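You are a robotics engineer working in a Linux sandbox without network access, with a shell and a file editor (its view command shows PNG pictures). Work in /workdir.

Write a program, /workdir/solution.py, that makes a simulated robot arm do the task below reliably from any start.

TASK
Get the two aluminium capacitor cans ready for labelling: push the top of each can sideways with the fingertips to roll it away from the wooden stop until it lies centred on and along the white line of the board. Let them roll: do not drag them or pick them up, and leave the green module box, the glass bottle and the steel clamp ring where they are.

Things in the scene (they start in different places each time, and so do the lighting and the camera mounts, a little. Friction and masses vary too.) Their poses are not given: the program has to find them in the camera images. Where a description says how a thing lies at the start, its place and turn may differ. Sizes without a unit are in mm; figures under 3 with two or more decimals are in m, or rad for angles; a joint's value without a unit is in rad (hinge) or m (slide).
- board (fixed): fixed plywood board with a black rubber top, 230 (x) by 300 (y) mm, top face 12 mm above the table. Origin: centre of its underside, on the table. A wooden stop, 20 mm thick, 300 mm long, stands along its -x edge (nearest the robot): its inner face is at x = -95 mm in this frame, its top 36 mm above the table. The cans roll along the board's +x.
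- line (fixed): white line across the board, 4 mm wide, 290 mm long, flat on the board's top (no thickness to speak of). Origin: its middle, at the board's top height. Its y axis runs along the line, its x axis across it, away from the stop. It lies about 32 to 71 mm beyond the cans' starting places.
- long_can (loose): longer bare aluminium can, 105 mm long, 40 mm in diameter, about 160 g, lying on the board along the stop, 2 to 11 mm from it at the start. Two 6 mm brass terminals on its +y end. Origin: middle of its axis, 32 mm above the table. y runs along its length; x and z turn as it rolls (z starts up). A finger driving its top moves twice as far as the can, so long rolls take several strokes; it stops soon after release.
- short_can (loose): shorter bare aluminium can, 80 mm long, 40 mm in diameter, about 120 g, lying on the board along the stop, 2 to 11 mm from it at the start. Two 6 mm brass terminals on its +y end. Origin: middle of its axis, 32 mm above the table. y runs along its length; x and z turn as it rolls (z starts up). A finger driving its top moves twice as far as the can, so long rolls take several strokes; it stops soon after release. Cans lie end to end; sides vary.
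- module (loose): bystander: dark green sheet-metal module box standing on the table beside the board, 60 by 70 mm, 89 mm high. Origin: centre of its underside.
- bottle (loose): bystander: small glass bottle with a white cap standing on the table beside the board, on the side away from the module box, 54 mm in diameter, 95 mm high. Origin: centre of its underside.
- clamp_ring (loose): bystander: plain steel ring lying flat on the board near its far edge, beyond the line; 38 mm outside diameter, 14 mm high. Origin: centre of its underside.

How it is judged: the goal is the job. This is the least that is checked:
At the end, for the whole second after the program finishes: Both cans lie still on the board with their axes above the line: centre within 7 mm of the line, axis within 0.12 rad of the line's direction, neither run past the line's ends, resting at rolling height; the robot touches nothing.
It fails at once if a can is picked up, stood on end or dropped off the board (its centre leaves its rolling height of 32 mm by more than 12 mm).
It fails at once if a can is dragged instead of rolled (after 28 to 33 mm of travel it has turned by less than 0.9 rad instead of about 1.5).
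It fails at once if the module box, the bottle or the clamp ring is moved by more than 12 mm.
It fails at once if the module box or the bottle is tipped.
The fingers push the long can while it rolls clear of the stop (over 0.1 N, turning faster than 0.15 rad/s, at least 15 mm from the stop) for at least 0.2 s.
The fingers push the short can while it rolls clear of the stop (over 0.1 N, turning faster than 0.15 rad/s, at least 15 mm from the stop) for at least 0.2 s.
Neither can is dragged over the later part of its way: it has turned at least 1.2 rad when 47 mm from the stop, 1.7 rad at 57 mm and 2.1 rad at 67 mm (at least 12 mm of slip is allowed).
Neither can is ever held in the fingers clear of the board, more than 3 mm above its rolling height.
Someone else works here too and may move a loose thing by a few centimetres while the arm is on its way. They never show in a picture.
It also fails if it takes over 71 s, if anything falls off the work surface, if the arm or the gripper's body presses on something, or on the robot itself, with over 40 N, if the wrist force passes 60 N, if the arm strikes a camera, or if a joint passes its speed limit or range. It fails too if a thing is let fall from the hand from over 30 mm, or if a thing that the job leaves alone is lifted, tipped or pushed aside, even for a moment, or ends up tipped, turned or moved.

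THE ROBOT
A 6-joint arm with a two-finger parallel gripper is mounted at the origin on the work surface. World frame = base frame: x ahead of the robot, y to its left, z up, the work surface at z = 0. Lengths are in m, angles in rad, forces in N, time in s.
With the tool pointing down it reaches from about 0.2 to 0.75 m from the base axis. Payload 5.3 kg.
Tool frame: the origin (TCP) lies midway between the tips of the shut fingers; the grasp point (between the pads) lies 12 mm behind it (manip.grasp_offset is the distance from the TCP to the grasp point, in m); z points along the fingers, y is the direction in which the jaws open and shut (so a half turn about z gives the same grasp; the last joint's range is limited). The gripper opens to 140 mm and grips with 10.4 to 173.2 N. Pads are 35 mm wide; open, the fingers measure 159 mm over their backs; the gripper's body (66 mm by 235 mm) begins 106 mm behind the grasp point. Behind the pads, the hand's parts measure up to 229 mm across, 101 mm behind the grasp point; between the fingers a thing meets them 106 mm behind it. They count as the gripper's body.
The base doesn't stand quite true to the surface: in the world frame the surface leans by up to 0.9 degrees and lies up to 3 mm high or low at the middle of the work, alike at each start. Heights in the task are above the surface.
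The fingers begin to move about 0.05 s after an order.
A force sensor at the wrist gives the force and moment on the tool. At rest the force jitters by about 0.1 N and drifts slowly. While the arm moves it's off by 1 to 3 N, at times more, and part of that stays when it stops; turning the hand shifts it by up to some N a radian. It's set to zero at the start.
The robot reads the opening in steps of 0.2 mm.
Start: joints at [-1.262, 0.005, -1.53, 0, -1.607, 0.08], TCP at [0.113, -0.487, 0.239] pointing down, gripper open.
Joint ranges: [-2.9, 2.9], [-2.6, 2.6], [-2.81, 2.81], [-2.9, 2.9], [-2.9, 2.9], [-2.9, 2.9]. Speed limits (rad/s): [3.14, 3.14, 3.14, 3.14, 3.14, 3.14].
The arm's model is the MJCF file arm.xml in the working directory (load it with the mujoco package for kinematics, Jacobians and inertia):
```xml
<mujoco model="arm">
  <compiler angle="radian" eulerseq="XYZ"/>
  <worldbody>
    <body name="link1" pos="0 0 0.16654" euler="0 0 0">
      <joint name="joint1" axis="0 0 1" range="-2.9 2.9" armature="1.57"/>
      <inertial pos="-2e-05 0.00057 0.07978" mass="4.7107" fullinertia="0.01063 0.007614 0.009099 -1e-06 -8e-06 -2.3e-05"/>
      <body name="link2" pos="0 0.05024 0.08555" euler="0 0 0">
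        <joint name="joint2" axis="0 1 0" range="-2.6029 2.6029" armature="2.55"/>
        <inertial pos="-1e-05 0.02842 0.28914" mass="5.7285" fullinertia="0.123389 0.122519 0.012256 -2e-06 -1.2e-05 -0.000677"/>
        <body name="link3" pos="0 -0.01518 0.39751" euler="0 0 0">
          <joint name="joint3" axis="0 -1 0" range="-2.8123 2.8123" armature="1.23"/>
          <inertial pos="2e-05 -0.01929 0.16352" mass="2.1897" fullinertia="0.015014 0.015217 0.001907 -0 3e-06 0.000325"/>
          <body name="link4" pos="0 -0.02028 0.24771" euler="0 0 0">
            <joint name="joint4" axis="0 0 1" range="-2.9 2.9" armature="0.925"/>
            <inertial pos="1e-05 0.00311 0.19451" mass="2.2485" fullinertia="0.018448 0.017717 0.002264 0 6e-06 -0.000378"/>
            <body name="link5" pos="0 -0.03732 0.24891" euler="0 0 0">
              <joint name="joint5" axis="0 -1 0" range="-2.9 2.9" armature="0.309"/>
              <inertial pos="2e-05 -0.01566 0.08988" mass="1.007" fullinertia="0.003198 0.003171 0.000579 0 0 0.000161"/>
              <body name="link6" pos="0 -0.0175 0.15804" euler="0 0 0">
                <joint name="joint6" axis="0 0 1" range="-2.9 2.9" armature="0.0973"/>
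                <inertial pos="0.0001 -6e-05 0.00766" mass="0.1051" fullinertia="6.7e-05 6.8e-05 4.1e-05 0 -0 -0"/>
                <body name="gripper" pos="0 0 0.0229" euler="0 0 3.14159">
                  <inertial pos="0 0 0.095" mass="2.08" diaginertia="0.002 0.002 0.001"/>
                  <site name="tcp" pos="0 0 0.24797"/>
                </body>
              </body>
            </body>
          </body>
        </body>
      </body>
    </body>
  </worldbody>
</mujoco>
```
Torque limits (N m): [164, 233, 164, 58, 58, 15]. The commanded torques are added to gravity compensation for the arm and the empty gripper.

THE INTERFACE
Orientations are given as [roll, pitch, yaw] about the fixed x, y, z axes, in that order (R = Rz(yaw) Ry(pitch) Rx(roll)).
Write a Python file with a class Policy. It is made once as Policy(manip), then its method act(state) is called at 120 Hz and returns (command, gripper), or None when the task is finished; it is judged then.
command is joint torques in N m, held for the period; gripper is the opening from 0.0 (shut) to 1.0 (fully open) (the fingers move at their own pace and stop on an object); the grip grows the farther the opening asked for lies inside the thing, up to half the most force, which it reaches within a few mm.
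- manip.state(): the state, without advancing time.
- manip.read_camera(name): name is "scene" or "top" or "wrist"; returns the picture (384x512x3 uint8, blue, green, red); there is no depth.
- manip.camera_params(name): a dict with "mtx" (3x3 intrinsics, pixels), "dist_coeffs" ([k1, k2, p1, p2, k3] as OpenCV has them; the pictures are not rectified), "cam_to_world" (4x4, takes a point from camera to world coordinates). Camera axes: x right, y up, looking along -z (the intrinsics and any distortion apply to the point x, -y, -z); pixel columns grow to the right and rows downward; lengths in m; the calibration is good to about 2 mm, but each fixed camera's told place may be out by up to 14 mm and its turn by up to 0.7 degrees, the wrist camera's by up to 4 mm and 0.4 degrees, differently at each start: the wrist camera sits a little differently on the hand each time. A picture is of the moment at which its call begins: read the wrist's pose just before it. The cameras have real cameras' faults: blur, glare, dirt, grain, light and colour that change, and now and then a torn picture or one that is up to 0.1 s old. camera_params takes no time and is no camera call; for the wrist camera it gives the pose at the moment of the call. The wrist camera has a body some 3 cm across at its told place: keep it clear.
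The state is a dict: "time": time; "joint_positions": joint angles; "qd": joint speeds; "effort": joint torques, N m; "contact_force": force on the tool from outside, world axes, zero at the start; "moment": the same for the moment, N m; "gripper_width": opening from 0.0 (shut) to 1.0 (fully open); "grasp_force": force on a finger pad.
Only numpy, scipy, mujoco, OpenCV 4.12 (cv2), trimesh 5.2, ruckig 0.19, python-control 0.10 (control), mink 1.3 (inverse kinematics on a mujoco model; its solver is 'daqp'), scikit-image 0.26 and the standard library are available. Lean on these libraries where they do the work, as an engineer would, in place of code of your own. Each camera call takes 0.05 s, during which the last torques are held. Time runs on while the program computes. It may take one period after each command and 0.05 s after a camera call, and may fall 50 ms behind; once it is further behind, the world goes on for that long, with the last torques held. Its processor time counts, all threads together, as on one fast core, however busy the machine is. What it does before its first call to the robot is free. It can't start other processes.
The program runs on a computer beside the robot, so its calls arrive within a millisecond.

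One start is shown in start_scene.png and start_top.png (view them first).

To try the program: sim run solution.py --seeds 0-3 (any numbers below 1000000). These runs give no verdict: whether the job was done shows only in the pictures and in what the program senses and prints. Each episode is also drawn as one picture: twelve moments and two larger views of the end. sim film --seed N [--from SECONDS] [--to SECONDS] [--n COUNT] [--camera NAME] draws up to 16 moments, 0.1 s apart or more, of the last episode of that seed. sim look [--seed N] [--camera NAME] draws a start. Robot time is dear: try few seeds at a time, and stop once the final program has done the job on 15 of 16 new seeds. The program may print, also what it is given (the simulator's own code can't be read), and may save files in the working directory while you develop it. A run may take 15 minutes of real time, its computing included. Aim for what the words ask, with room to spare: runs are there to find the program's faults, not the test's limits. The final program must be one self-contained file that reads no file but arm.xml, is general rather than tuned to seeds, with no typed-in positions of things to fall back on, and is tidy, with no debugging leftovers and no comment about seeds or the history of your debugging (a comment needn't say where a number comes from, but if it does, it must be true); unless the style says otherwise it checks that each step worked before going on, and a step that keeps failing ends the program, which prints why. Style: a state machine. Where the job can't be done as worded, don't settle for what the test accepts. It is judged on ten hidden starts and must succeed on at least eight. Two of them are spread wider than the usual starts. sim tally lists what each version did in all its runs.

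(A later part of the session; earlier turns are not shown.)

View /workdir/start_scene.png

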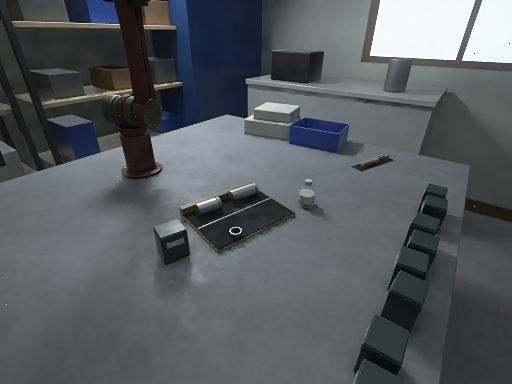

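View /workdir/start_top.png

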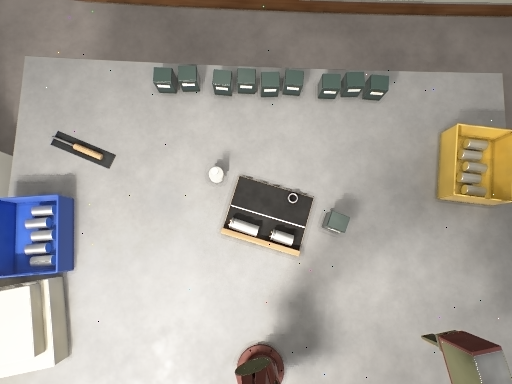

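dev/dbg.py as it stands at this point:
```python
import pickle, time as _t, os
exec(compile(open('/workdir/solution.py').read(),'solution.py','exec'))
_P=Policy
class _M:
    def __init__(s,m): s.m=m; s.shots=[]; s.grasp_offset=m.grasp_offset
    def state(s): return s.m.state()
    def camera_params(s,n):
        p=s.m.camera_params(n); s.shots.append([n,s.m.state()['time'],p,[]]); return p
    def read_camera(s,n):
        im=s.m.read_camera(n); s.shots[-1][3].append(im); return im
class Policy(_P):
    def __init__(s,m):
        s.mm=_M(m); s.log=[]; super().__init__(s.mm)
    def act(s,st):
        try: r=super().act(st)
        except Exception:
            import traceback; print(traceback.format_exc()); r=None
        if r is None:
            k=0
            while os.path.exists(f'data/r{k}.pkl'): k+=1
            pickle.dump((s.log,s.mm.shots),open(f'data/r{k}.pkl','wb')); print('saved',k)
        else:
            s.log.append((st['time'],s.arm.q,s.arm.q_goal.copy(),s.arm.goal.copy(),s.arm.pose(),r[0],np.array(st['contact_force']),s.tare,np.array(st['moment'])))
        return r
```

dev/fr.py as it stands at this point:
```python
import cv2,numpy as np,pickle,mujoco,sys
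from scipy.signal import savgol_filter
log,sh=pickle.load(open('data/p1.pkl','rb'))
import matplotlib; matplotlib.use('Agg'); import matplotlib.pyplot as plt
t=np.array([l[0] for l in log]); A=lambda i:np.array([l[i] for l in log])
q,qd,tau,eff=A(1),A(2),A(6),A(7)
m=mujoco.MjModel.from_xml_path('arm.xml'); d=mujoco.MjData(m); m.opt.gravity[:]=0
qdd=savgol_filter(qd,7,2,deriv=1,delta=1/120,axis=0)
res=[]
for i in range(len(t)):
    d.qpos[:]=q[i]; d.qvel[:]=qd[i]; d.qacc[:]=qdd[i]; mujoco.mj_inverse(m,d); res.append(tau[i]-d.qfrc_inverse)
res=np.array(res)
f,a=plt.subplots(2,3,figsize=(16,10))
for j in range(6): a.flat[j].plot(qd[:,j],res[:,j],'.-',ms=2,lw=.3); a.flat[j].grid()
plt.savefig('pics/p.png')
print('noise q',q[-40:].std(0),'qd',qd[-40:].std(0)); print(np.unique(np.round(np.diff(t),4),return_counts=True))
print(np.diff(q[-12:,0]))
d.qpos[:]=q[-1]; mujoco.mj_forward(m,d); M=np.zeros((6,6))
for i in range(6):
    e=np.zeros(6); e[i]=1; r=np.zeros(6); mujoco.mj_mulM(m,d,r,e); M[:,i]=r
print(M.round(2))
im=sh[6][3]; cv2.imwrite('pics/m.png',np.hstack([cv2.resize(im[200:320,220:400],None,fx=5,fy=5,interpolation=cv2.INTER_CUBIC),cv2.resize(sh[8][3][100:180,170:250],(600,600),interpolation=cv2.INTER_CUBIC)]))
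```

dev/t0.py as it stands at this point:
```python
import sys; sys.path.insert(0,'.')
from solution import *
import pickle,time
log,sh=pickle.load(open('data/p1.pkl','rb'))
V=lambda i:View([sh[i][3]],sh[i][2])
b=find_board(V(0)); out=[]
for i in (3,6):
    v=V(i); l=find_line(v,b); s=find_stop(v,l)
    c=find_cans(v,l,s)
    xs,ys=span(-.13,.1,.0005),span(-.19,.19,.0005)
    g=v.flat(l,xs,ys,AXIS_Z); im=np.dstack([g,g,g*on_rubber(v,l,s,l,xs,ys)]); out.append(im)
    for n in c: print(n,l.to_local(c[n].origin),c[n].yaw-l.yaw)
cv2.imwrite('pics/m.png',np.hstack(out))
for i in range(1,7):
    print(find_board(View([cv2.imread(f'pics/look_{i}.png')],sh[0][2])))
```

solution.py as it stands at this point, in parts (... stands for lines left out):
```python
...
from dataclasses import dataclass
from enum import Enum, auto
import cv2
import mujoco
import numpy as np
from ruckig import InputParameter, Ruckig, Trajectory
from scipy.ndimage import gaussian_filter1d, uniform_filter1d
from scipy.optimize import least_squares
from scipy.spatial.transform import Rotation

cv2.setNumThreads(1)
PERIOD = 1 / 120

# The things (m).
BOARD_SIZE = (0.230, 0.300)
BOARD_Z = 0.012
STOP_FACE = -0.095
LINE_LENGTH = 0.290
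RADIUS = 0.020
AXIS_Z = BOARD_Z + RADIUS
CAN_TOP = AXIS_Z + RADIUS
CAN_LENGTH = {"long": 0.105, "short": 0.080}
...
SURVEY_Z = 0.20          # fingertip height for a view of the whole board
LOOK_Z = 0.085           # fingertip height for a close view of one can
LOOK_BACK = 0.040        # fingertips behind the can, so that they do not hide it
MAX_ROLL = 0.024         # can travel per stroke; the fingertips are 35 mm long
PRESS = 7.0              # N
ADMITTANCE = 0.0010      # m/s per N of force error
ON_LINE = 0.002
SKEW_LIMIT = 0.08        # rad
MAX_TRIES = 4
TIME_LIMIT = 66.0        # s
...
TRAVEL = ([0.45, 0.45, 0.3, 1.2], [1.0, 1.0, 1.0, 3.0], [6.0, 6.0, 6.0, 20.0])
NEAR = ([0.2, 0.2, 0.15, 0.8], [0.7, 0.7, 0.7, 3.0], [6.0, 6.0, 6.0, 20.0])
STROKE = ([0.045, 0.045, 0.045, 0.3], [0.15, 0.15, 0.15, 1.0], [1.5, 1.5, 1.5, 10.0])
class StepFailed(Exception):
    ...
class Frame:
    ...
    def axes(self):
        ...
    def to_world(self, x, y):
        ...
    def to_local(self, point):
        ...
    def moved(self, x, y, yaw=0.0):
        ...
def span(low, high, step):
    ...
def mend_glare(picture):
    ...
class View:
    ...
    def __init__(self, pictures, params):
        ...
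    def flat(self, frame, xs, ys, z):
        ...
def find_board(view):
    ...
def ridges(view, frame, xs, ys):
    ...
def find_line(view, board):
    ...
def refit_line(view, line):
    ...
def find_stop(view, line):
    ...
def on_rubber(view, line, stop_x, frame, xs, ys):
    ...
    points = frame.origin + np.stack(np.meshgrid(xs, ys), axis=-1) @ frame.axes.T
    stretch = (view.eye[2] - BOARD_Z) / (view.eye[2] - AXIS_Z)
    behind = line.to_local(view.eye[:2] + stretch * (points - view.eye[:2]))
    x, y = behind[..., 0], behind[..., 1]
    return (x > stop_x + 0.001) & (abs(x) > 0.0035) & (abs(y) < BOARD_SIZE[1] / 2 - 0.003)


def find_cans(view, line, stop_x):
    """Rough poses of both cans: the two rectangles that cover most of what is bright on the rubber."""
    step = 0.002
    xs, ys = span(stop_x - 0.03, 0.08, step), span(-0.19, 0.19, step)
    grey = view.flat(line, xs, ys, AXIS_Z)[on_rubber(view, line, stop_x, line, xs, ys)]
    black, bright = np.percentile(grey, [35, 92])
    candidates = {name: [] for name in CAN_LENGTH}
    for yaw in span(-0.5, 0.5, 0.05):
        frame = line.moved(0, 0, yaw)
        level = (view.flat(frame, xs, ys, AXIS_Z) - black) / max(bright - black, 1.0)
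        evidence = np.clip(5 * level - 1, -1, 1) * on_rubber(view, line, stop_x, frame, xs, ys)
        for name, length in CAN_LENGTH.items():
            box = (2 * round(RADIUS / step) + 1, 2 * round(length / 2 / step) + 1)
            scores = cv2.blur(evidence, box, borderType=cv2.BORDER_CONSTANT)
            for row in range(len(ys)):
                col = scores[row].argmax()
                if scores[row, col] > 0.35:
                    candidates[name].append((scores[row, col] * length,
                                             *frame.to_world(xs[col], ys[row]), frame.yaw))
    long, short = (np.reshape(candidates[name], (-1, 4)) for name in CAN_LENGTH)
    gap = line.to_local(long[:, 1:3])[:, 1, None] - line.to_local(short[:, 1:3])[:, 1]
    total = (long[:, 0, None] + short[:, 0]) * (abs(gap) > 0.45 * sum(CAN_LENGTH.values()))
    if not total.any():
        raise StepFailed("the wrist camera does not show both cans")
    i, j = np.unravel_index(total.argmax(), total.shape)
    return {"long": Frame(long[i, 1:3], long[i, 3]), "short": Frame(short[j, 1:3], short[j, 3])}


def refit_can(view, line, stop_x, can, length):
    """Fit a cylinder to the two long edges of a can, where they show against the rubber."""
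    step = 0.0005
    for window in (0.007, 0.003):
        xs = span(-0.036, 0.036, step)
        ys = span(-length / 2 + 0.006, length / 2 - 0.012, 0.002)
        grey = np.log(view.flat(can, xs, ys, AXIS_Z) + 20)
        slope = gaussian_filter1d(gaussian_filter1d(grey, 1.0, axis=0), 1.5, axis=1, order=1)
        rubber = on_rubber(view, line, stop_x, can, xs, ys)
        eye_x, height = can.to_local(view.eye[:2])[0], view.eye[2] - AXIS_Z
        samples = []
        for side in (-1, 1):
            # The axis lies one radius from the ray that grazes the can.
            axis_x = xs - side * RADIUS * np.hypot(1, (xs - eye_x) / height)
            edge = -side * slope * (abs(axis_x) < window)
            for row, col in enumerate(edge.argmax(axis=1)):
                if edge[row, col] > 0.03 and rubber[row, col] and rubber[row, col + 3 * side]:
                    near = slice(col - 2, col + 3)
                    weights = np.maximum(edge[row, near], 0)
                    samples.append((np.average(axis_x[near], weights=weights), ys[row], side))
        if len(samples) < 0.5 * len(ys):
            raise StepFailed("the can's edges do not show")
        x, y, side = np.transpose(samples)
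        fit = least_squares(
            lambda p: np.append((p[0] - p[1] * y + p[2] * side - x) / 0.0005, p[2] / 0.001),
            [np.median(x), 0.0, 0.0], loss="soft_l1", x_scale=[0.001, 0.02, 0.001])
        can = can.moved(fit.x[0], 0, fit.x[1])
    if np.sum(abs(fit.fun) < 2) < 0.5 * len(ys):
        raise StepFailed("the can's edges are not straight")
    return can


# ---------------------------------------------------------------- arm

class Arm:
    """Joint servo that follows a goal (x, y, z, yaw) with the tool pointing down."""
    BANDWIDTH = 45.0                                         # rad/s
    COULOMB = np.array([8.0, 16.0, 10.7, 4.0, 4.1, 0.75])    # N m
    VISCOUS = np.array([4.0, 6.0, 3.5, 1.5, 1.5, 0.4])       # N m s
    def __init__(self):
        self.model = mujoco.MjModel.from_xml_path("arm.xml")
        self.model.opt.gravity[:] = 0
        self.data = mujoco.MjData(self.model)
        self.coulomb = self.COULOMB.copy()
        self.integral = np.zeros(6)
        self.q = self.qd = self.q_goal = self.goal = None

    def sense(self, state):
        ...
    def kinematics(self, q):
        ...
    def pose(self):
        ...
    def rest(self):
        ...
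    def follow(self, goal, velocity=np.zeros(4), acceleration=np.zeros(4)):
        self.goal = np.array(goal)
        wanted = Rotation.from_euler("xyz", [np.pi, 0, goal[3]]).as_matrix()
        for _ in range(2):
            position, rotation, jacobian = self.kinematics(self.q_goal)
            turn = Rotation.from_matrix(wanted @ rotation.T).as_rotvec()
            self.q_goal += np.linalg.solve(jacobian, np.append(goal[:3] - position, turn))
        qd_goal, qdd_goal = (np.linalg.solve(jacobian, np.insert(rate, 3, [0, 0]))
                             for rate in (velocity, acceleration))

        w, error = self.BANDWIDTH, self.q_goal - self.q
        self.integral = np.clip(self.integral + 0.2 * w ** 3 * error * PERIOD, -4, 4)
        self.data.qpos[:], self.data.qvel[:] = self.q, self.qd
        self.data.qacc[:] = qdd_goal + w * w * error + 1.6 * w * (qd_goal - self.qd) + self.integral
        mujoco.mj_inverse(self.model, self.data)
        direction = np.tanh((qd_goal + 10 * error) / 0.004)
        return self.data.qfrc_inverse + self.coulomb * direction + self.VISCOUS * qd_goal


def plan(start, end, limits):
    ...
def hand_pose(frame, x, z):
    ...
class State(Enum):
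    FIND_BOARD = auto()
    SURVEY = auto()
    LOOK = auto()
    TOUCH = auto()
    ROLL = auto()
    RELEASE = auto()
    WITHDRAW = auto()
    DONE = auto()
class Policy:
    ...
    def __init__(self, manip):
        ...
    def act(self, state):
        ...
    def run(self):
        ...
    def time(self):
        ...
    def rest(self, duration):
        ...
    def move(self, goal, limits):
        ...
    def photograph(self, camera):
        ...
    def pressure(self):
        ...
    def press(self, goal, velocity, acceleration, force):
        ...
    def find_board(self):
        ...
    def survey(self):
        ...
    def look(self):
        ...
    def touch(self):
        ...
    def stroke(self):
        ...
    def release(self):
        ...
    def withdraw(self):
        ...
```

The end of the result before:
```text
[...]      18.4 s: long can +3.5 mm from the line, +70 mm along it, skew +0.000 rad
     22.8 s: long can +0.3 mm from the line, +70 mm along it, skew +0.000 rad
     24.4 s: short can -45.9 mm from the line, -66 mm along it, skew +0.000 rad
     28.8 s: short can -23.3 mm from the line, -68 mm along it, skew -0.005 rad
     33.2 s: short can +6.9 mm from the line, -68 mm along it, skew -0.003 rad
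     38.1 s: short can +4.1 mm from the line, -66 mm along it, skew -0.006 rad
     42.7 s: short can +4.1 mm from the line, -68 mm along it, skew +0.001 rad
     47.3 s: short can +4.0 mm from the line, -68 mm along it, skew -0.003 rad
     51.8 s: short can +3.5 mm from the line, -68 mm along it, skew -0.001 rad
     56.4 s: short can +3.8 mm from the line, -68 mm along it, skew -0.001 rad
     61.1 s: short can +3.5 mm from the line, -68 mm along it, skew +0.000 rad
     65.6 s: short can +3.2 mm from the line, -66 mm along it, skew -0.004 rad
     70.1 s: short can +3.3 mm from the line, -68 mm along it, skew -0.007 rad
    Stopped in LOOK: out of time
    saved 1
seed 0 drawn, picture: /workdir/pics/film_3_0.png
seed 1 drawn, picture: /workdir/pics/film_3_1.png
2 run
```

```bash
cd /workdir; cat > dev/plot.py <<'EOF'
import pickle,sys,numpy as np,cv2
import matplotlib; matplotlib.use('Agg'); import matplotlib.pyplot as plt
log,sh=pickle.load(open(f'data/r{sys.argv[1]}.pkl','rb')); t0,t1=float(sys.argv[2]),float(sys.argv[3])
log=[l for l in log if t0<=l[0]<=t1]
t=np.array([l[0] for l in log]); A=lambda i:np.array([l[i] for l in log])
f,a=plt.subplots(5,1,figsize=(16,13),sharex=True)
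a[0].plot(t,1e3*(A(2)-A(1))); a[0].legend(range(1,7)); a[0].set_ylabel('q err mrad')
a[1].plot(t,1e3*(A(3)-A(4))); a[1].legend('xyzw'); a[1].set_ylabel('err mm')
a[2].plot(t,1e3*A(4)[:,2],t,1e3*A(3)[:,2]); a[2].set_ylim(44,62)
F=A(6).copy(); F[:,2]-=A(7); a[3].plot(t,F); a[3].legend('xyz')
a[4].plot(t,A(5))
for x in a: x.grid()
plt.tight_layout(); plt.savefig('pics/p.png')
EOF
python dev/plot.py 1 3 23
python -c "
import pickle,cv2,numpy as np
a=pickle.load(open('data/r0.pkl','rb'))[1]; b=pickle.load(open('data/r1.pkl','rb'))[1]
ims=[s[3][0] for s in a[1:5]+b[1:9]]
cv2.imwrite('pics/m.png',np.vstack([np.hstack(ims[i:i+4]) for i in (0,4,8)]))"
```

View /workdir/pics/p.png

View /workdir/pics/m.png

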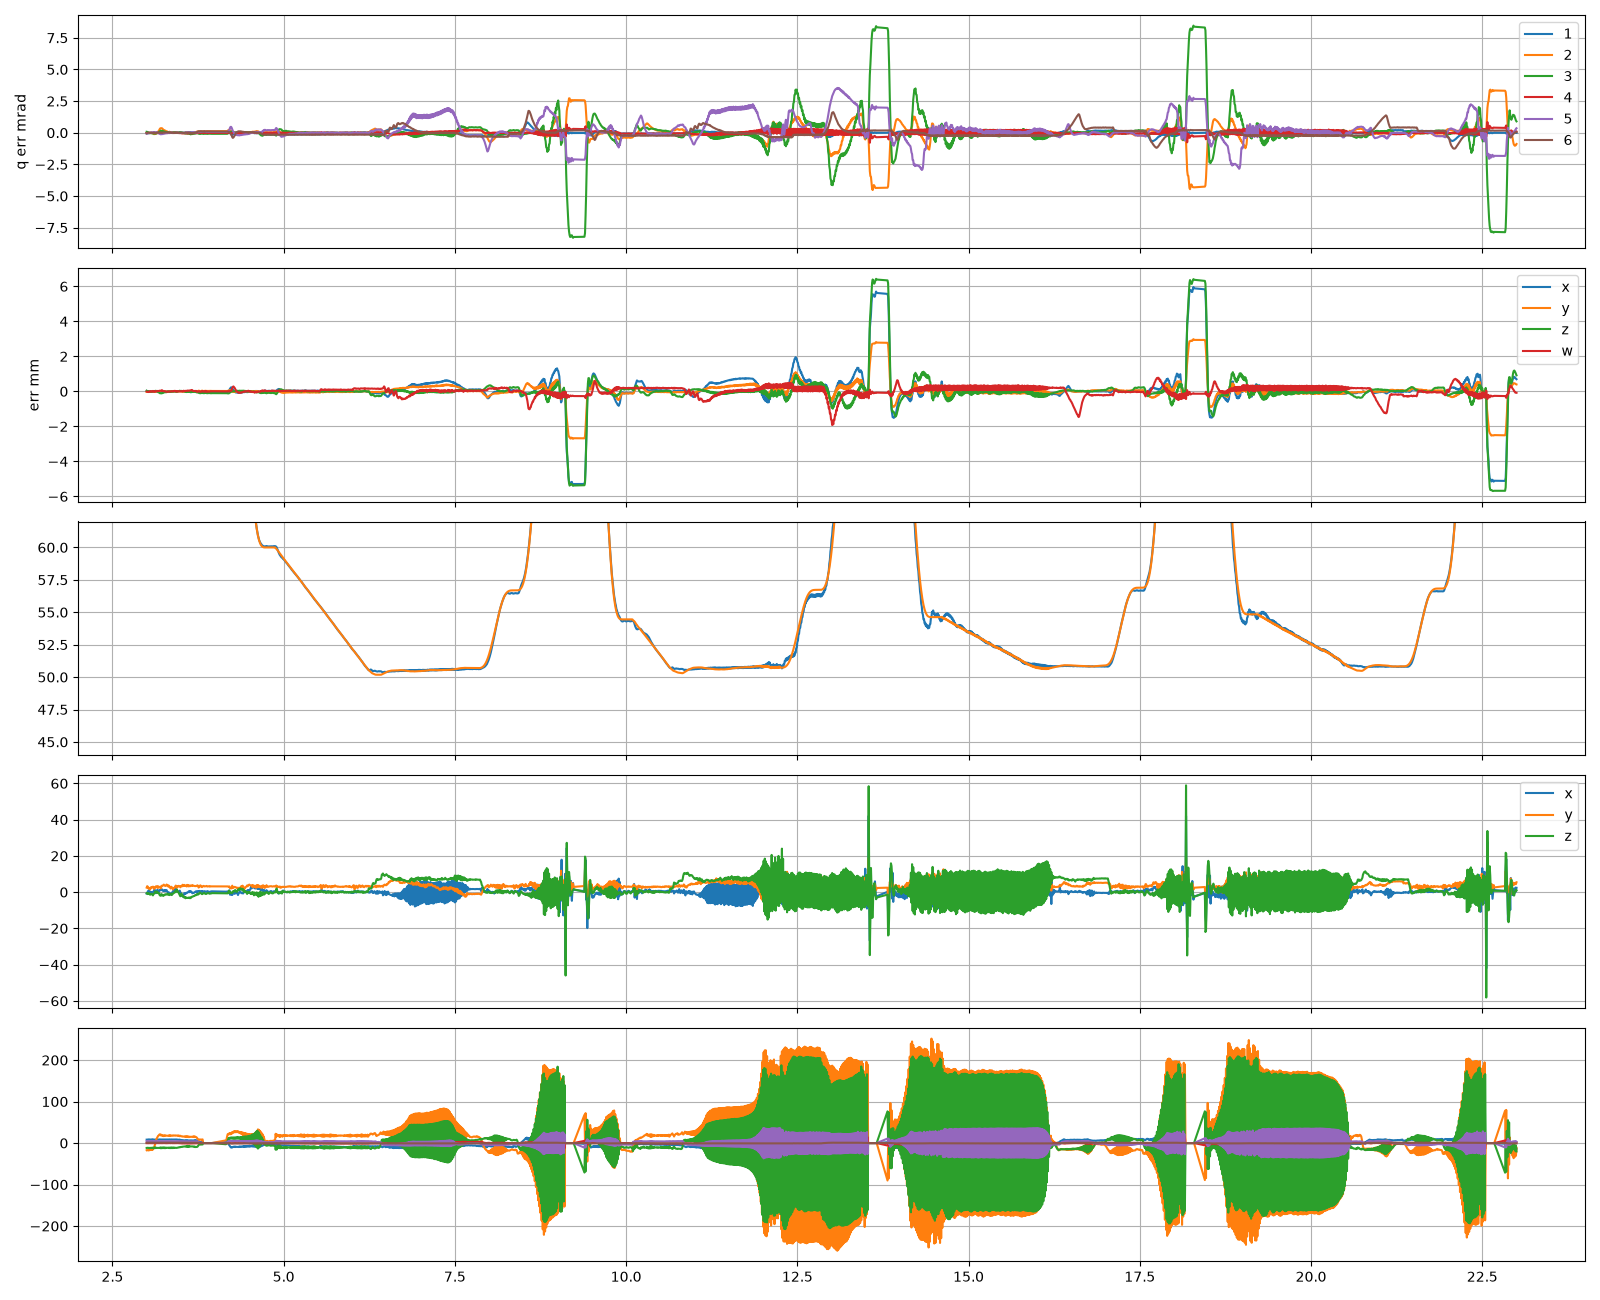

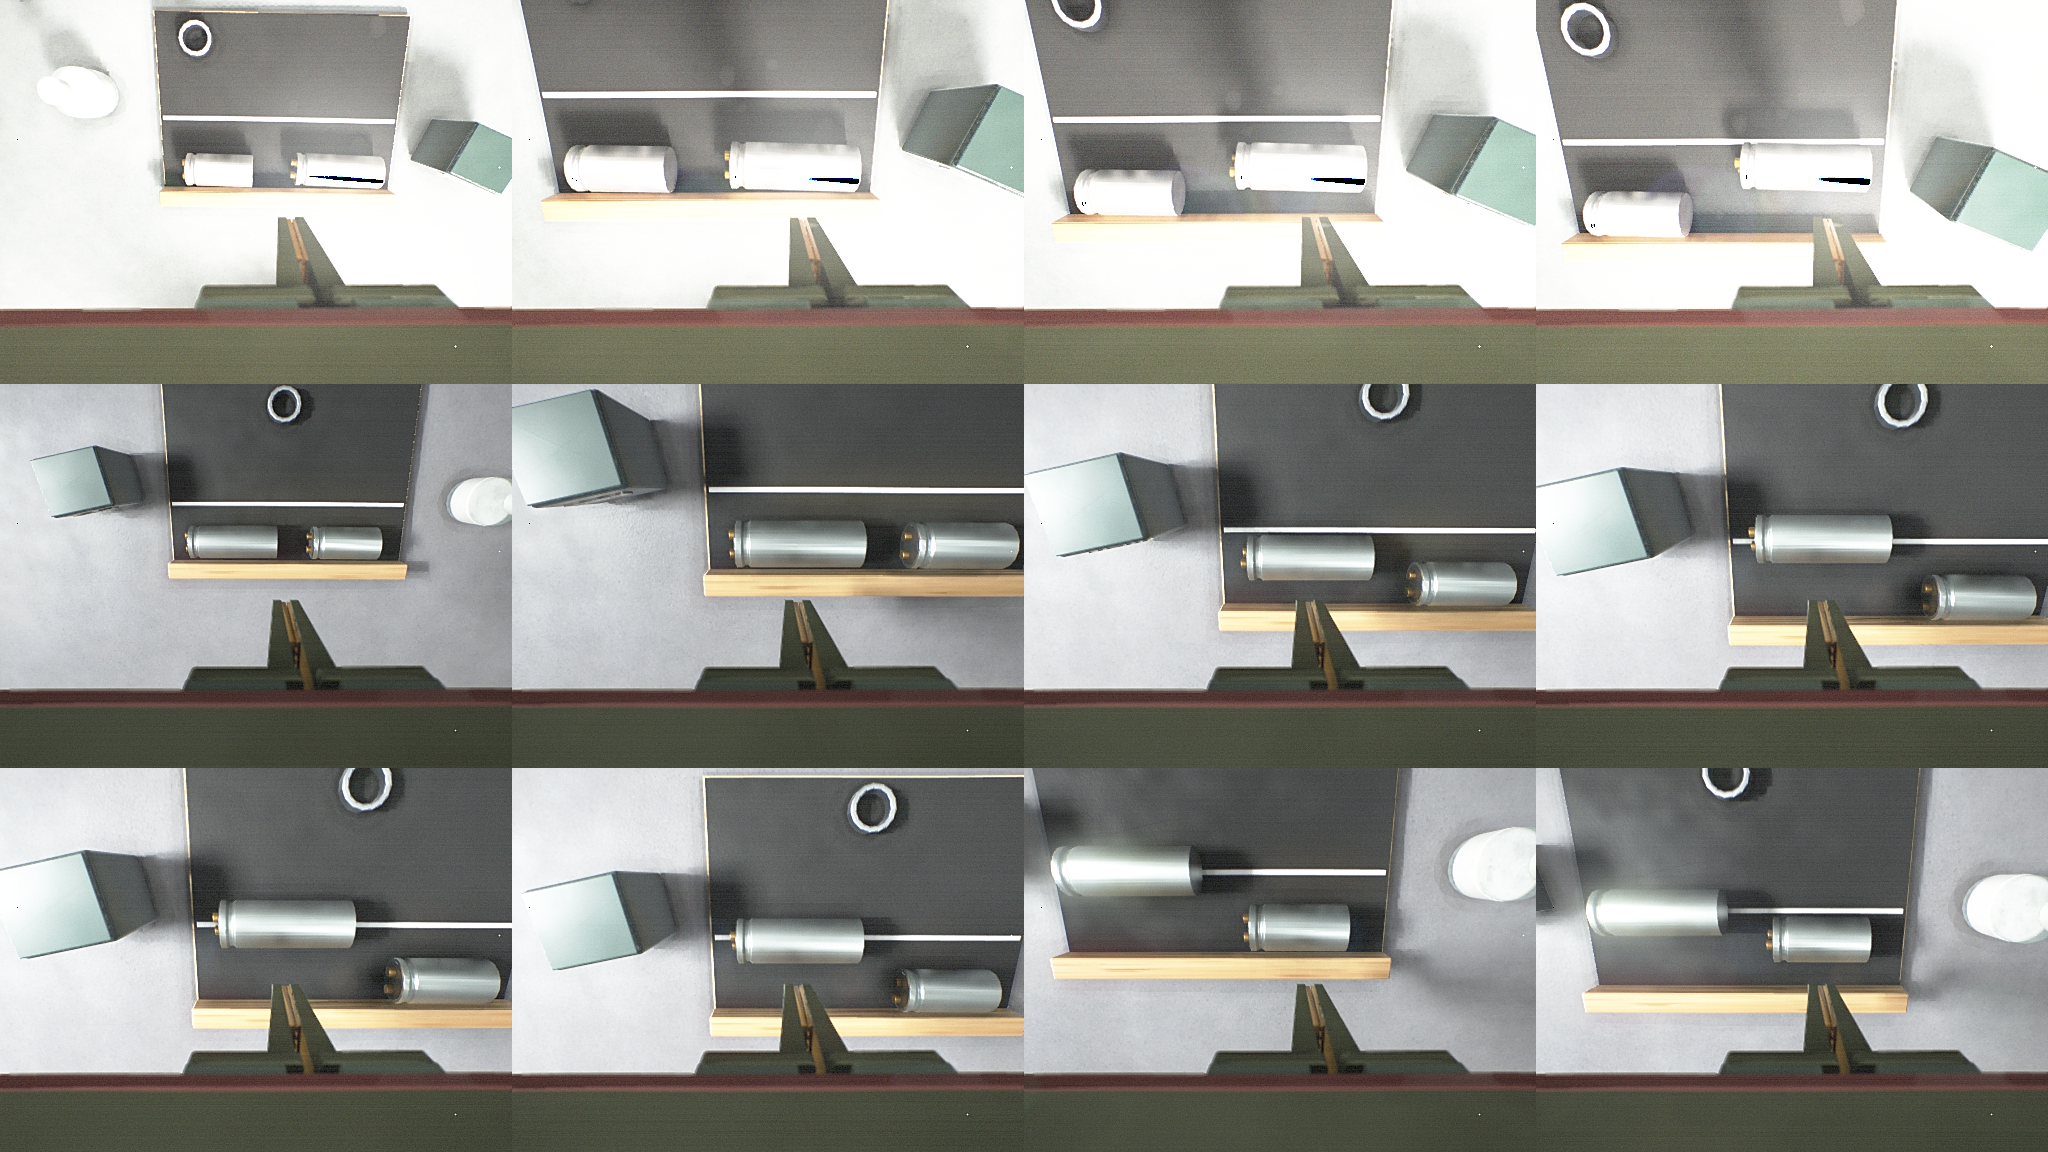

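```bash
cd /workdir; python dev/plot.py 1 8.4 9.0; python - <<'EOF'
import pickle,numpy as np
np.set_printoptions(precision=3,suppress=True,linewidth=150)
log,sh=pickle.load(open('data/r1.pkl','rb'))
L=[l for l in log if 7.0<l[0]<7.1]
for l in L: print(round(l[0],3),1e3*(l[1]-l[2]),l[5],l[6])
import mujoco
m=mujoco.MjModel.from_xml_path('arm.xml'); d=mujoco.MjData(m)
d.qpos[:]=L[0][1]; mujoco.mj_forward(m,d); M=np.zeros((6,6))
for i in range(6):
    e=np.zeros(6); e[i]=1; r=np.zeros(6); mujoco.mj_mulM(m,d,r,e); M[:,i]=r
print(M, np.linalg.eigvals(np.diag(1/m.dof_armature)@M))
EOF
```

View /workdir/pics/p.png

```text
7.008 [-0.088  0.07   0.102 -0.034 -1.151 -0.054] [-12.899  70.891 -34.245   0.963  -5.839  -0.758] [5.433 4.227 6.618]
7.017 [-0.092  0.063  0.228  0.047 -1.399 -0.022] [ -2.869 -26.282  44.023  -2.418   3.308  -0.766] [-6.107  3.26   7.525]
7.025 [-0.072  0.048  0.07  -0.057 -1.14  -0.03 ] [-13.044  71.036 -34.283   1.265  -5.883  -0.755] [5.653 3.959 7.072]
7.033 [-0.075  0.03   0.219  0.05  -1.408 -0.002] [ -3.084 -25.98   43.97   -2.51    3.353  -0.77 ] [-5.826  3.256  7.503]
7.042 [-0.055  0.029  0.024 -0.047 -1.18  -0.023] [-12.786  71.033 -34.028   1.22   -5.749  -0.754] [6.03  4.358 6.583]
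7.05 [-0.076  0.009  0.169  0.035 -1.431 -0.011] [ -3.072 -25.635  44.024  -2.261   3.364  -0.757] [-5.494  3.101  6.943]
7.058 [-0.064 -0.002  0.018 -0.067 -1.186 -0.022] [-13.203  71.779 -34.224   1.368  -5.735  -0.753] [5.958 3.751 6.212]
7.067 [-0.068 -0.012  0.13   0.045 -1.401 -0.001] [ -2.629 -26.684  44.73   -2.337   3.248  -0.772] [-5.752  2.593  7.656]
7.075 [-0.073  0.01  -0.015 -0.053 -1.169 -0.028] [-12.433  71.672 -34.185   1.321  -5.611  -0.749] [6.16  4.256 7.542]
7.083 [-0.081  0.021  0.135  0.045 -1.431  0.003] [ -3.026 -27.379  44.689  -2.43    3.354  -0.766] [-6.618  2.779  7.721]
7.092 [-0.039 -0.02  -0.024 -0.097 -1.165 -0.033] [-12.75   73.261 -34.961   1.796  -5.851  -0.747] [5.826 3.913 6.191]
[[ 3.407 -0.148  0.04   0.358  0.027 -0.001]
 [-0.148  5.305 -1.329  0.088 -0.019 -0.   ]
 [ 0.04  -1.329  2.941 -0.095  0.283 -0.   ]
 [ 0.358  0.088 -0.095  1.094 -0.012  0.   ]
 [ 0.027 -0.019  0.283 -0.012  0.484 -0.   ]
 [-0.001 -0.    -0.     0.    -0.     0.098]] [3.104 2.252 1.736 1.011 1.092 1.204]
```

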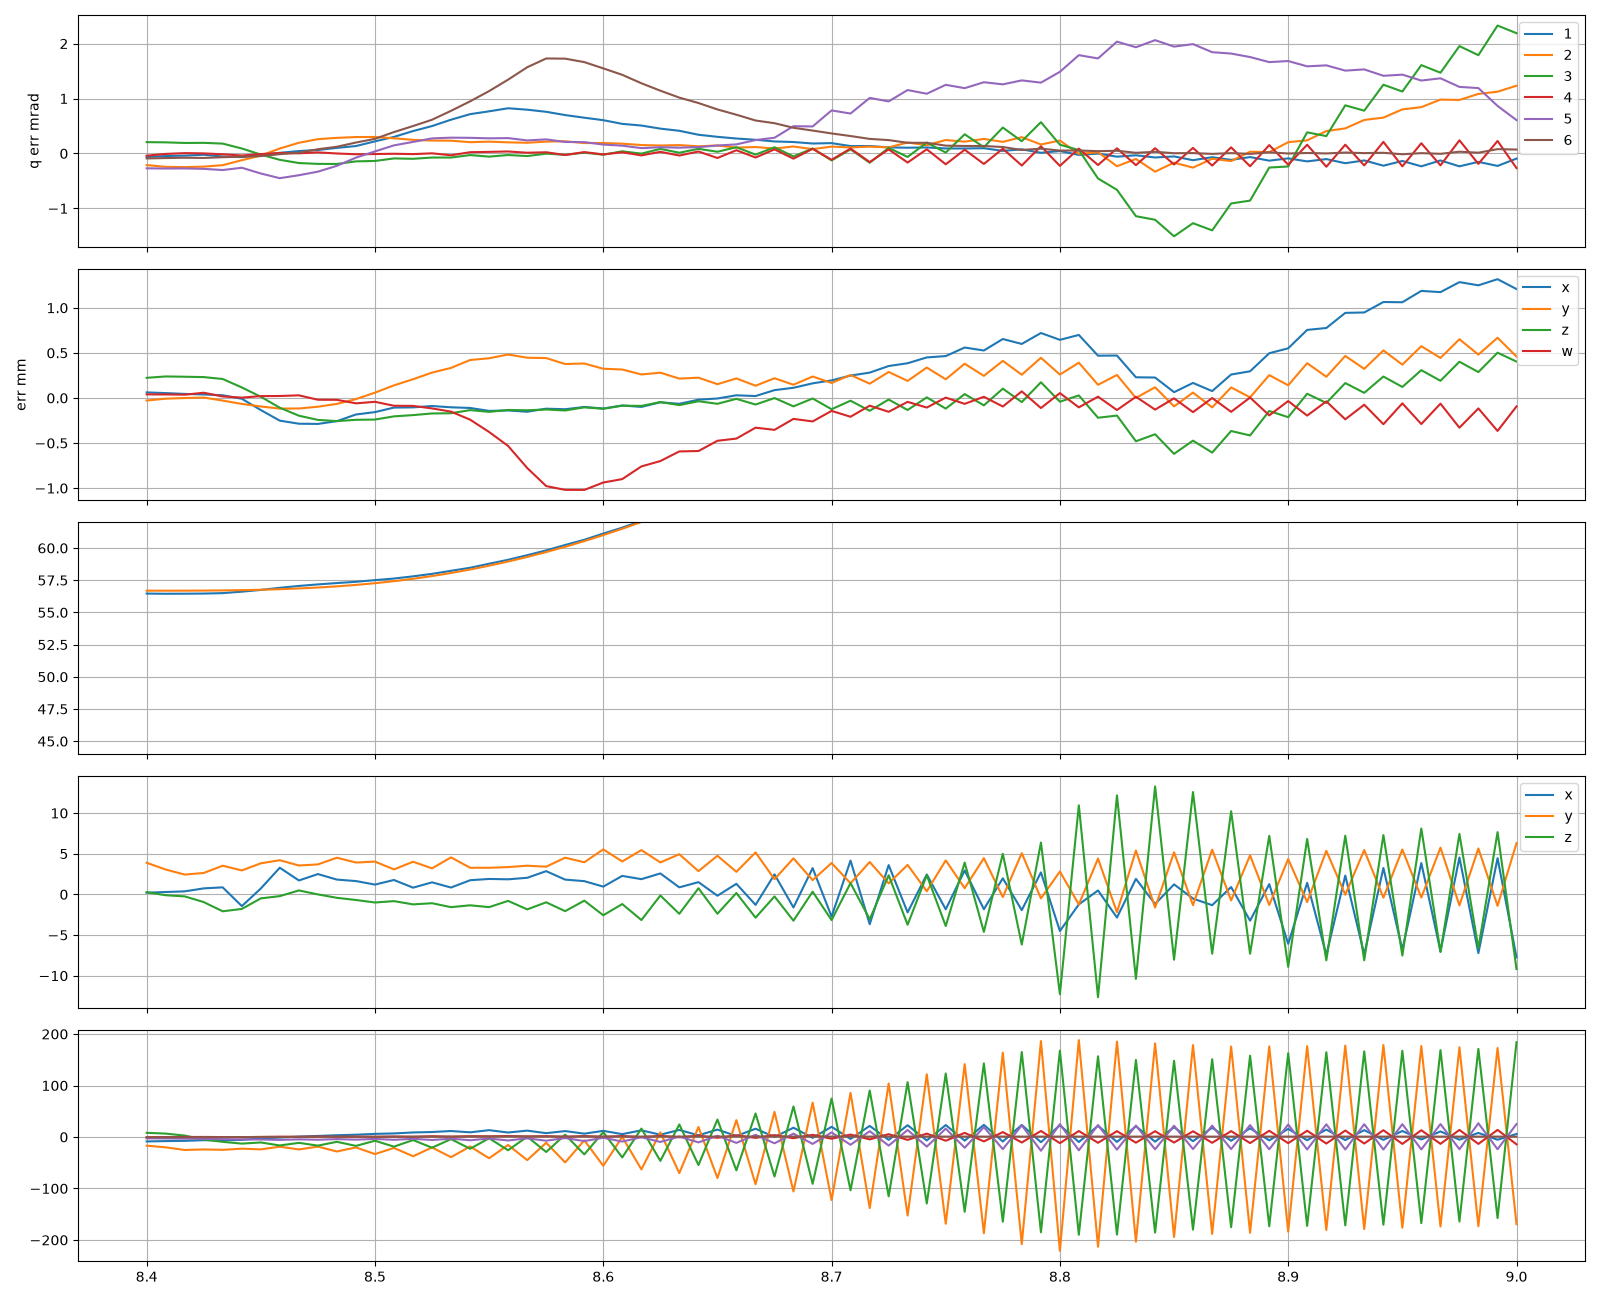

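```bash
cd /workdir; python - <<'EOF'
s=open('solution.py').read()
s=s.replace('''    BANDWIDTH = 45.0                                         # rad/s
''','''    # Gains per unit of motor inertia: gains scaled to the whole arm's inertia make it chatter.
    STIFFNESS, DAMPING, RESET = 2600.0, 105.0, 20000.0
''')
a=s.index("        w, error = self.BANDWIDTH"); b=s.index("def plan(")
s=s[:a]+'''        error = self.q_goal - self.q
        self.integral = np.clip(self.integral + self.RESET * error * PERIOD, -4, 4)
        feedback = self.STIFFNESS * error + self.DAMPING * (qd_goal - self.qd) + self.integral
        friction = self.COULOMB * np.tanh((qd_goal + 10 * error) / 0.004) + self.VISCOUS * qd_goal
        self.data.qpos[:], self.data.qvel[:], self.data.qacc[:] = self.q_goal, qd_goal, qdd_goal
        mujoco.mj_inverse(self.model, self.data)
        return self.data.qfrc_inverse + friction + self.model.dof_armature * feedback


'''+s[b:]
s=s.replace("        self.coulomb = self.COULOMB.copy()\n","")
open('solution.py','w').write(s)
EOF
cat > dev/prof.py <<'EOF'
import sys; sys.path.insert(0,'.')
from solution import *
import pickle
import matplotlib; matplotlib.use('Agg'); import matplotlib.pyplot as plt
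items=[a.split(':') for a in sys.argv[1:]]
f,a=plt.subplots(2,len(items),figsize=(4.2*len(items),10),squeeze=False)
for k,(r,i,n) in enumerate(items):
    sh=pickle.load(open(f'data/r{r}.pkl','rb'))[1]; V=lambda i:View(sh[i][3],sh[i][2])
    b=find_board(V(0)); v=V(1); l=find_line(v,b); s=find_stop(v,l)
    v=V(int(i)); l=refit_line(v,l); c=find_cans(v,l,s)[n]; print(l.to_local(c.origin),c.yaw-l.yaw)
    try: c=refit_can(v,l,s,c,CAN_LENGTH[n])
    except StepFailed as e: print(e)
    xs,ys=span(-.036,.036,.0005),span(-.07,.07,.0005)
    g=v.flat(c,xs,ys,AXIS_Z); m=on_rubber(v,l,s,c,xs,ys)
    a[0,k].imshow(np.dstack([g,g,g*(.5+.5*m)])/255,extent=[-36,36,70,-70]); a[0,k].axvline(20.3,lw=.4,c='r');a[0,k].axvline(-20.3,lw=.4,c='r')
    for y in (90,140,180): a[1,k].plot(xs*1e3,g[y-10:y+10].mean(0))
    a[1,k].grid()
plt.tight_layout(); plt.savefig('pics/p.png')
EOF
python dev/prof.py 0:4:long 1:2:long 1:3:long 1:6:long 1:12:short
```

View /workdir/pics/p.png

```text
[-0.03041916 -0.08747385] 0.10000000000000009
the can's edges do not show
[-0.04963514  0.06856641] -0.04999999999999999
[-0.023  0.07 ] 0.0
[-0.001  0.07 ] 0.0
[ 0.003 -0.068] 0.0
```

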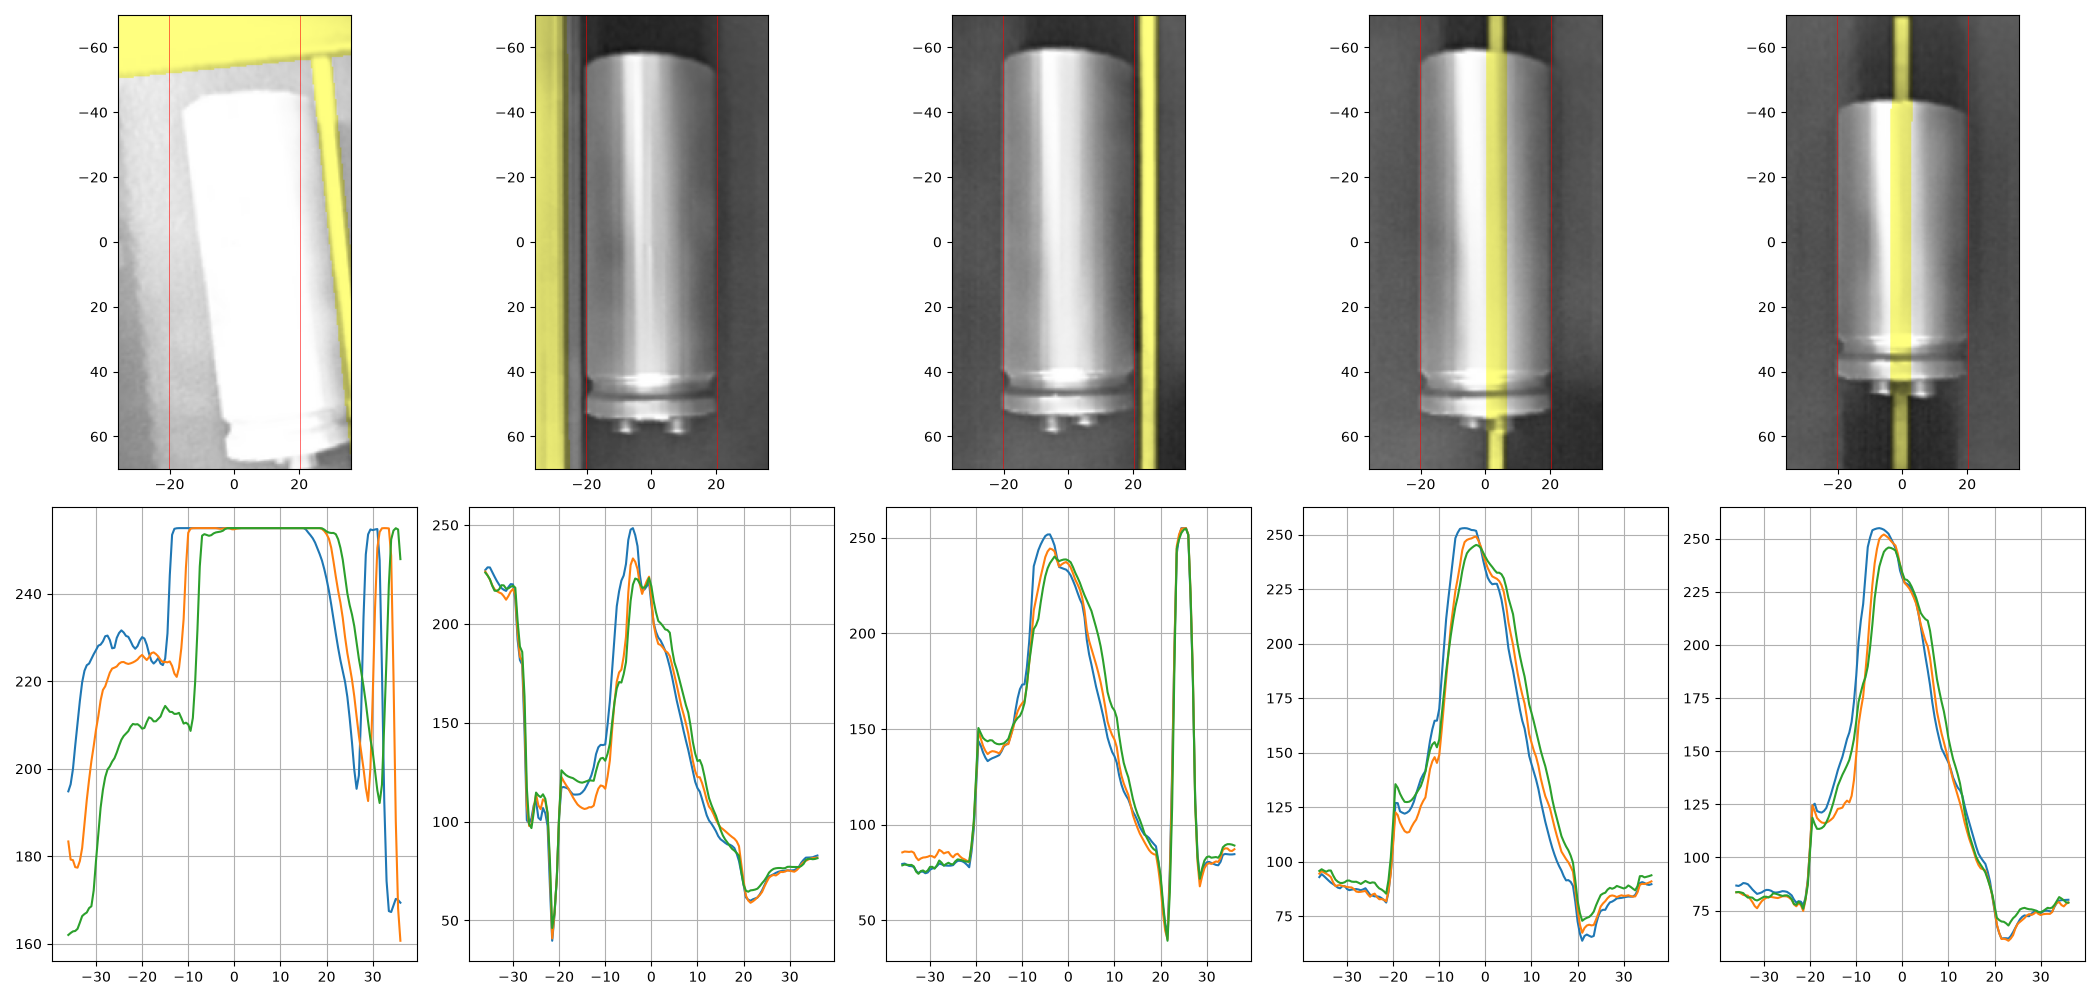

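```bash
cd /workdir; python - <<'EOF'
s=open('solution.py').read()
a=s.index("def find_cans("); b=s.index("def refit_can(")
s=s[:a]+'''def can_scores(view, line, stop_x, frame, xs, ys, black, white):
    """How well each can, lying along the frame's y, fits at each point: bright, between sharp edges."""
    step_x, step_y = xs[1] - xs[0], ys[1] - ys[0]
    level = (view.flat(frame, xs, ys, AXIS_Z) - black) / (white - black)
    rubber = on_rubber(view, line, stop_x, frame, xs, ys)
    smooth = uniform_filter1d(level, 3, axis=0)
    sharp = (gaussian_filter1d(smooth, 0.001 / step_x, axis=1, order=1)
             - gaussian_filter1d(smooth, 0.004 / step_x, axis=1, order=1))
    rising = np.tanh(sharp / 0.02)
    half = round(1.015 * RADIUS / step_x)
    edges = (np.roll(np.where(rubber, rising, 0.3), half, axis=1)
             + np.roll(np.where(rubber, -rising, 0.3), -half, axis=1)) / 2
    body = uniform_filter1d((np.minimum(level, 1) - 0.25) * rubber, 2 * half + 1, axis=1)
    return {name: uniform_filter1d(body + 0.5 * edges, 2 * round(length / 2 / step_y) + 1, axis=0)
            for name, length in CAN_LENGTH.items()}


def find_cans(view, line, stop_x):
    """Rough poses of both cans: the best pair that does not overlap."""
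    xs, ys = span(stop_x - 0.04, 0.1, 0.001), span(-0.19, 0.19, 0.002)
    grey = view.flat(line, xs, ys, AXIS_Z)[on_rubber(view, line, stop_x, line, xs, ys)]
    black, white = np.percentile(grey, [35, 92]) + [0, 1]
    rows = np.arange(len(ys))
    found = {name: [] for name in CAN_LENGTH}
    for yaw in span(-0.4, 0.4, 0.025):
        frame = line.moved(0, 0, yaw)
        for name, scores in can_scores(view, line, stop_x, frame, xs, ys, black, white).items():
            cols = scores.argmax(axis=1)
            places = frame.origin + np.c_[xs[cols], ys] @ frame.axes.T
            found[name].append(np.c_[scores[rows, cols], places, np.full(len(ys), frame.yaw)])
    long, short = (np.vstack(found[name]) for name in CAN_LENGTH)
    long, short = long[long[:, 0] > 0.3], short[short[:, 0] > 0.3]
    gap = line.to_local(long[:, 1:3])[:, 1, None] - line.to_local(short[:, 1:3])[:, 1]
    total = CAN_LENGTH["long"] * long[:, 0, None] + CAN_LENGTH["short"] * short[:, 0]
    total *= abs(gap) > 0.47 * sum(CAN_LENGTH.values())
    if not total.any():
        raise StepFailed("the wrist camera does not show both cans")
    i, j = np.unravel_index(total.argmax(), total.shape)
    if DEBUG: print('   scores', long[i, 0].round(2), short[j, 0].round(2), total.shape)
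    return {"long": Frame(long[i, 1:3], long[i, 3]), "short": Frame(short[j, 1:3], short[j, 3])}


'''+s[b:]
s=s.replace("PERIOD = 1 / 120\n","PERIOD = 1 / 120\nDEBUG = False\n")
s=s.replace("edge[row, col] > 0.03","edge[row, col] > 0.012").replace("for window in (0.007, 0.003)","for window in (0.004, 0.0025)")
open('solution.py','w').write(s)
EOF
cat > dev/replay.py <<'EOF'
import sys; sys.path.insert(0,'.')
import solution as S
from solution import *
import pickle,time
for r in sys.argv[1:]:
    sh=pickle.load(open(f'data/r{r}.pkl','rb'))[1]; V=lambda i:View(sh[i][3],sh[i][2])
    b=find_board(V(0)); v=V(1); l0=l=find_line(v,b); s=find_stop(v,l); print('run',r,'line in board',b.to_local(l.origin).round(3),round(l.yaw-b.yaw,3),'stop',s)
    for i in range(1,len(sh)):
        t=time.process_time(); v=V(i); l=refit_line(v,l); o=f'{i:2d} t={sh[i][1]:5.1f} line {1e3*l0.to_local(l.origin)[0]:+.1f} {l.yaw-l0.yaw:+.3f}'
        try: cs=find_cans(v,l,s)
        except StepFailed as e: print(o,e); continue
        for n,c in cs.items():
            p=1e3*l.to_local(c.origin); o+=f' | {n} {p[0]:+5.1f} {p[1]:+4.0f} {c.yaw-l.yaw:+.3f} ->'
            try: c=refit_can(v,l,s,c,CAN_LENGTH[n]); o+=f' {1e3*l.to_local(c.origin)[0]:+5.1f} {c.yaw-l.yaw:+.3f}'
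            except StepFailed as e: o+=' FAIL        '
        print(o,f'{time.process_time()-t:.2f}s')
EOF
python dev/replay.py 0 1; sim run dev/dbg.py --seeds 1-2
```

```text
run 0 line in board [-0.014 -0.003] -0.016 stop -0.089
 1 t=  2.1 line +0.0 +0.000 | long -60.9  -77 -0.025 -> -60.4 -0.026 | short -62.0  +72 +0.000 -> -61.9 -0.017 1.27s
 2 t=  3.5 line +0.3 -0.001 | long -60.9  -75 -0.025 -> -60.5 -0.028 | short -62.0  +78 +0.000 -> -62.2 -0.009 0.41s
 3 t=  8.7 line +0.2 +0.001 | long -40.9  -77 -0.025 -> -40.4 -0.029 | short -63.0  +78 +0.000 -> -62.3 -0.010 0.38s
 4 t= 13.1 line +0.2 +0.002 | long -21.0  -79 -0.050 -> -21.5 -0.027 | short -62.1  +76 -0.025 -> -62.2 -0.018 0.41s
run 1 line in board [-0.015 -0.016] -0.003 stop -0.077
 1 t=  2.5 line +0.0 +0.000 | long -46.0  +70 +0.000 -> -45.1 +0.003 | short -46.0  -70 +0.000 -> -45.7 +0.000 0.34s
 2 t=  4.0 line +0.6 -0.000 | long -45.0  +68 +0.000 -> -45.0 +0.002 | short -46.0  -72 +0.000 -> -45.9 +0.003 0.44s
 3 t=  9.2 line +0.6 -0.001 | long -23.0  +70 +0.000 -> -22.8 -0.000 | short -46.9  -75 -0.025 -> -46.1 +0.002 0.33s
 4 t= 13.7 line +0.5 +0.000 | long  +5.0  +70 +0.000 ->  +5.0 -0.002 | short -47.0  -74 +0.000 -> -46.8 -0.032 0.29s
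 5 t= 18.3 line +0.5 -0.001 | long  +3.0  +70 +0.000 ->  +3.5 +0.000 | short -47.0  -74 +0.000 -> -46.3 -0.035 0.32s
 6 t= 22.7 line +0.5 -0.001 | long  +0.0  +70 +0.000 ->  +0.3 +0.000 | short -47.0  -74 +0.000 -> -46.6 -0.010 0.31s
 7 t= 24.2 line +0.2 -0.000 | long  -0.0  +76 +0.000 ->  +0.2 -0.018 | short -46.0  -68 +0.000 -> -46.0 -0.000 0.35s
 8 t= 28.6 line +0.3 -0.000 | long  +0.0  +74 +0.000 ->  +0.3 -0.003 | short -23.7  -67 -0.025 -> -23.3 -0.004 0.60s
 9 t= 33.0 line +0.1 -0.000 | long  -0.0  +74 +0.000 ->  +0.4 +0.001 | short  +6.0  -68 +0.000 ->  +6.9 -0.003 0.28s
10 t= 37.9 line +0.1 -0.000 | long  -0.0  +74 +0.000 ->  +0.2 +0.000 | short  +4.0  -66 +0.000 ->  +4.1 -0.006 0.30s
11 t= 42.5 line -0.0 -0.000 | long  -0.0  +74 +0.000 ->  +0.3 -0.002 | short +163.0 -129 +0.400 -> FAIL         0.30s
12 t= 47.2 line -0.0 +0.000 | long  -0.0  +74 +0.000 ->  +0.3 -0.004 | short +163.0 -129 +0.400 -> FAIL         0.29s
13 t= 51.7 line +0.0 -0.000 | long  +0.0  +74 +0.000 ->  +0.3 -0.004 | short +163.0 -129 +0.400 -> FAIL         0.29s
14 t= 56.3 line +0.0 +0.000 | long  +0.0  +74 +0.000 ->  +0.3 -0.005 | short  +3.0  -68 +0.000 ->  +3.8 -0.001 0.43s
15 t= 60.9 line +0.0 -0.000 | long  +0.0  +74 +0.000 ->  +0.2 -0.004 | short +163.0 -129 +0.400 -> FAIL         0.30s
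16 t= 65.5 line -0.0 -0.000 | long  +0.0  +74 +0.000 ->  +0.4 -0.001 | short +163.0 -129 +0.400 -> FAIL         0.34s
17 t= 69.9 line +0.0 -0.000 | long  +0.0  +74 +0.000 ->  +0.3 -0.003 | short  +3.0  -68 +0.000 ->  +3.3 -0.006 0.30s
seed 1: ran (27.37 s, 0.92 s of it while the program computed)
  peaks (forces smoothed over 0.04 s; joint_speed as a share of its limit): {'wrist_N': 9.63, 'joint_speed': 0.48}
  printed:
      4.4 s: long can -44.6 mm from the line, +70 mm along it, skew -0.000 rad
      9.7 s: long can -23.2 mm from the line, +70 mm along it, skew -0.003 rad
     14.4 s: long can -0.0 mm from the line, +70 mm along it, skew +0.000 rad
     16.0 s: short can -46.3 mm from the line, -68 mm along it, skew -0.013 rad
     20.5 s: short can -23.5 mm from the line, -67 mm along it, skew -0.002 rad
     25.0 s: short can -0.2 mm from the line, -68 mm along it, skew -0.005 rad
    saved 2
seed 2: ran (36.43 s, 2.35 s of it while the program computed)
  peaks (forces smoothed over 0.04 s; joint_speed as a share of its limit): {'wrist_N': 9.15, 'joint_speed': 0.47}
  printed:
      4.1 s: long can -54.9 mm from the line, -69 mm along it, skew -0.021 rad
      9.5 s: long can -36.9 mm from the line, -69 mm along it, skew -0.019 rad
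     14.1 s: long can -18.9 mm from the line, -68 mm along it, skew -0.017 rad
     18.8 s: long can -0.3 mm from the line, -68 mm along it, skew -0.017 rad
     20.6 s: short can -55.6 mm from the line, +72 mm along it, skew +0.008 rad
     25.1 s: short can -37.7 mm from the line, +72 mm along it, skew +0.008 rad
     29.5 s: short can -19.4 mm from the line, +70 mm along it, skew +0.010 rad
     34.0 s: short can +0.1 mm from the line, +72 mm along it, skew +0.007 rad
    saved 3
seed 1 drawn, picture: /workdir/pics/film_5_1.png
seed 2 drawn, picture: /workdir/pics/film_5_2.png
2 run
```

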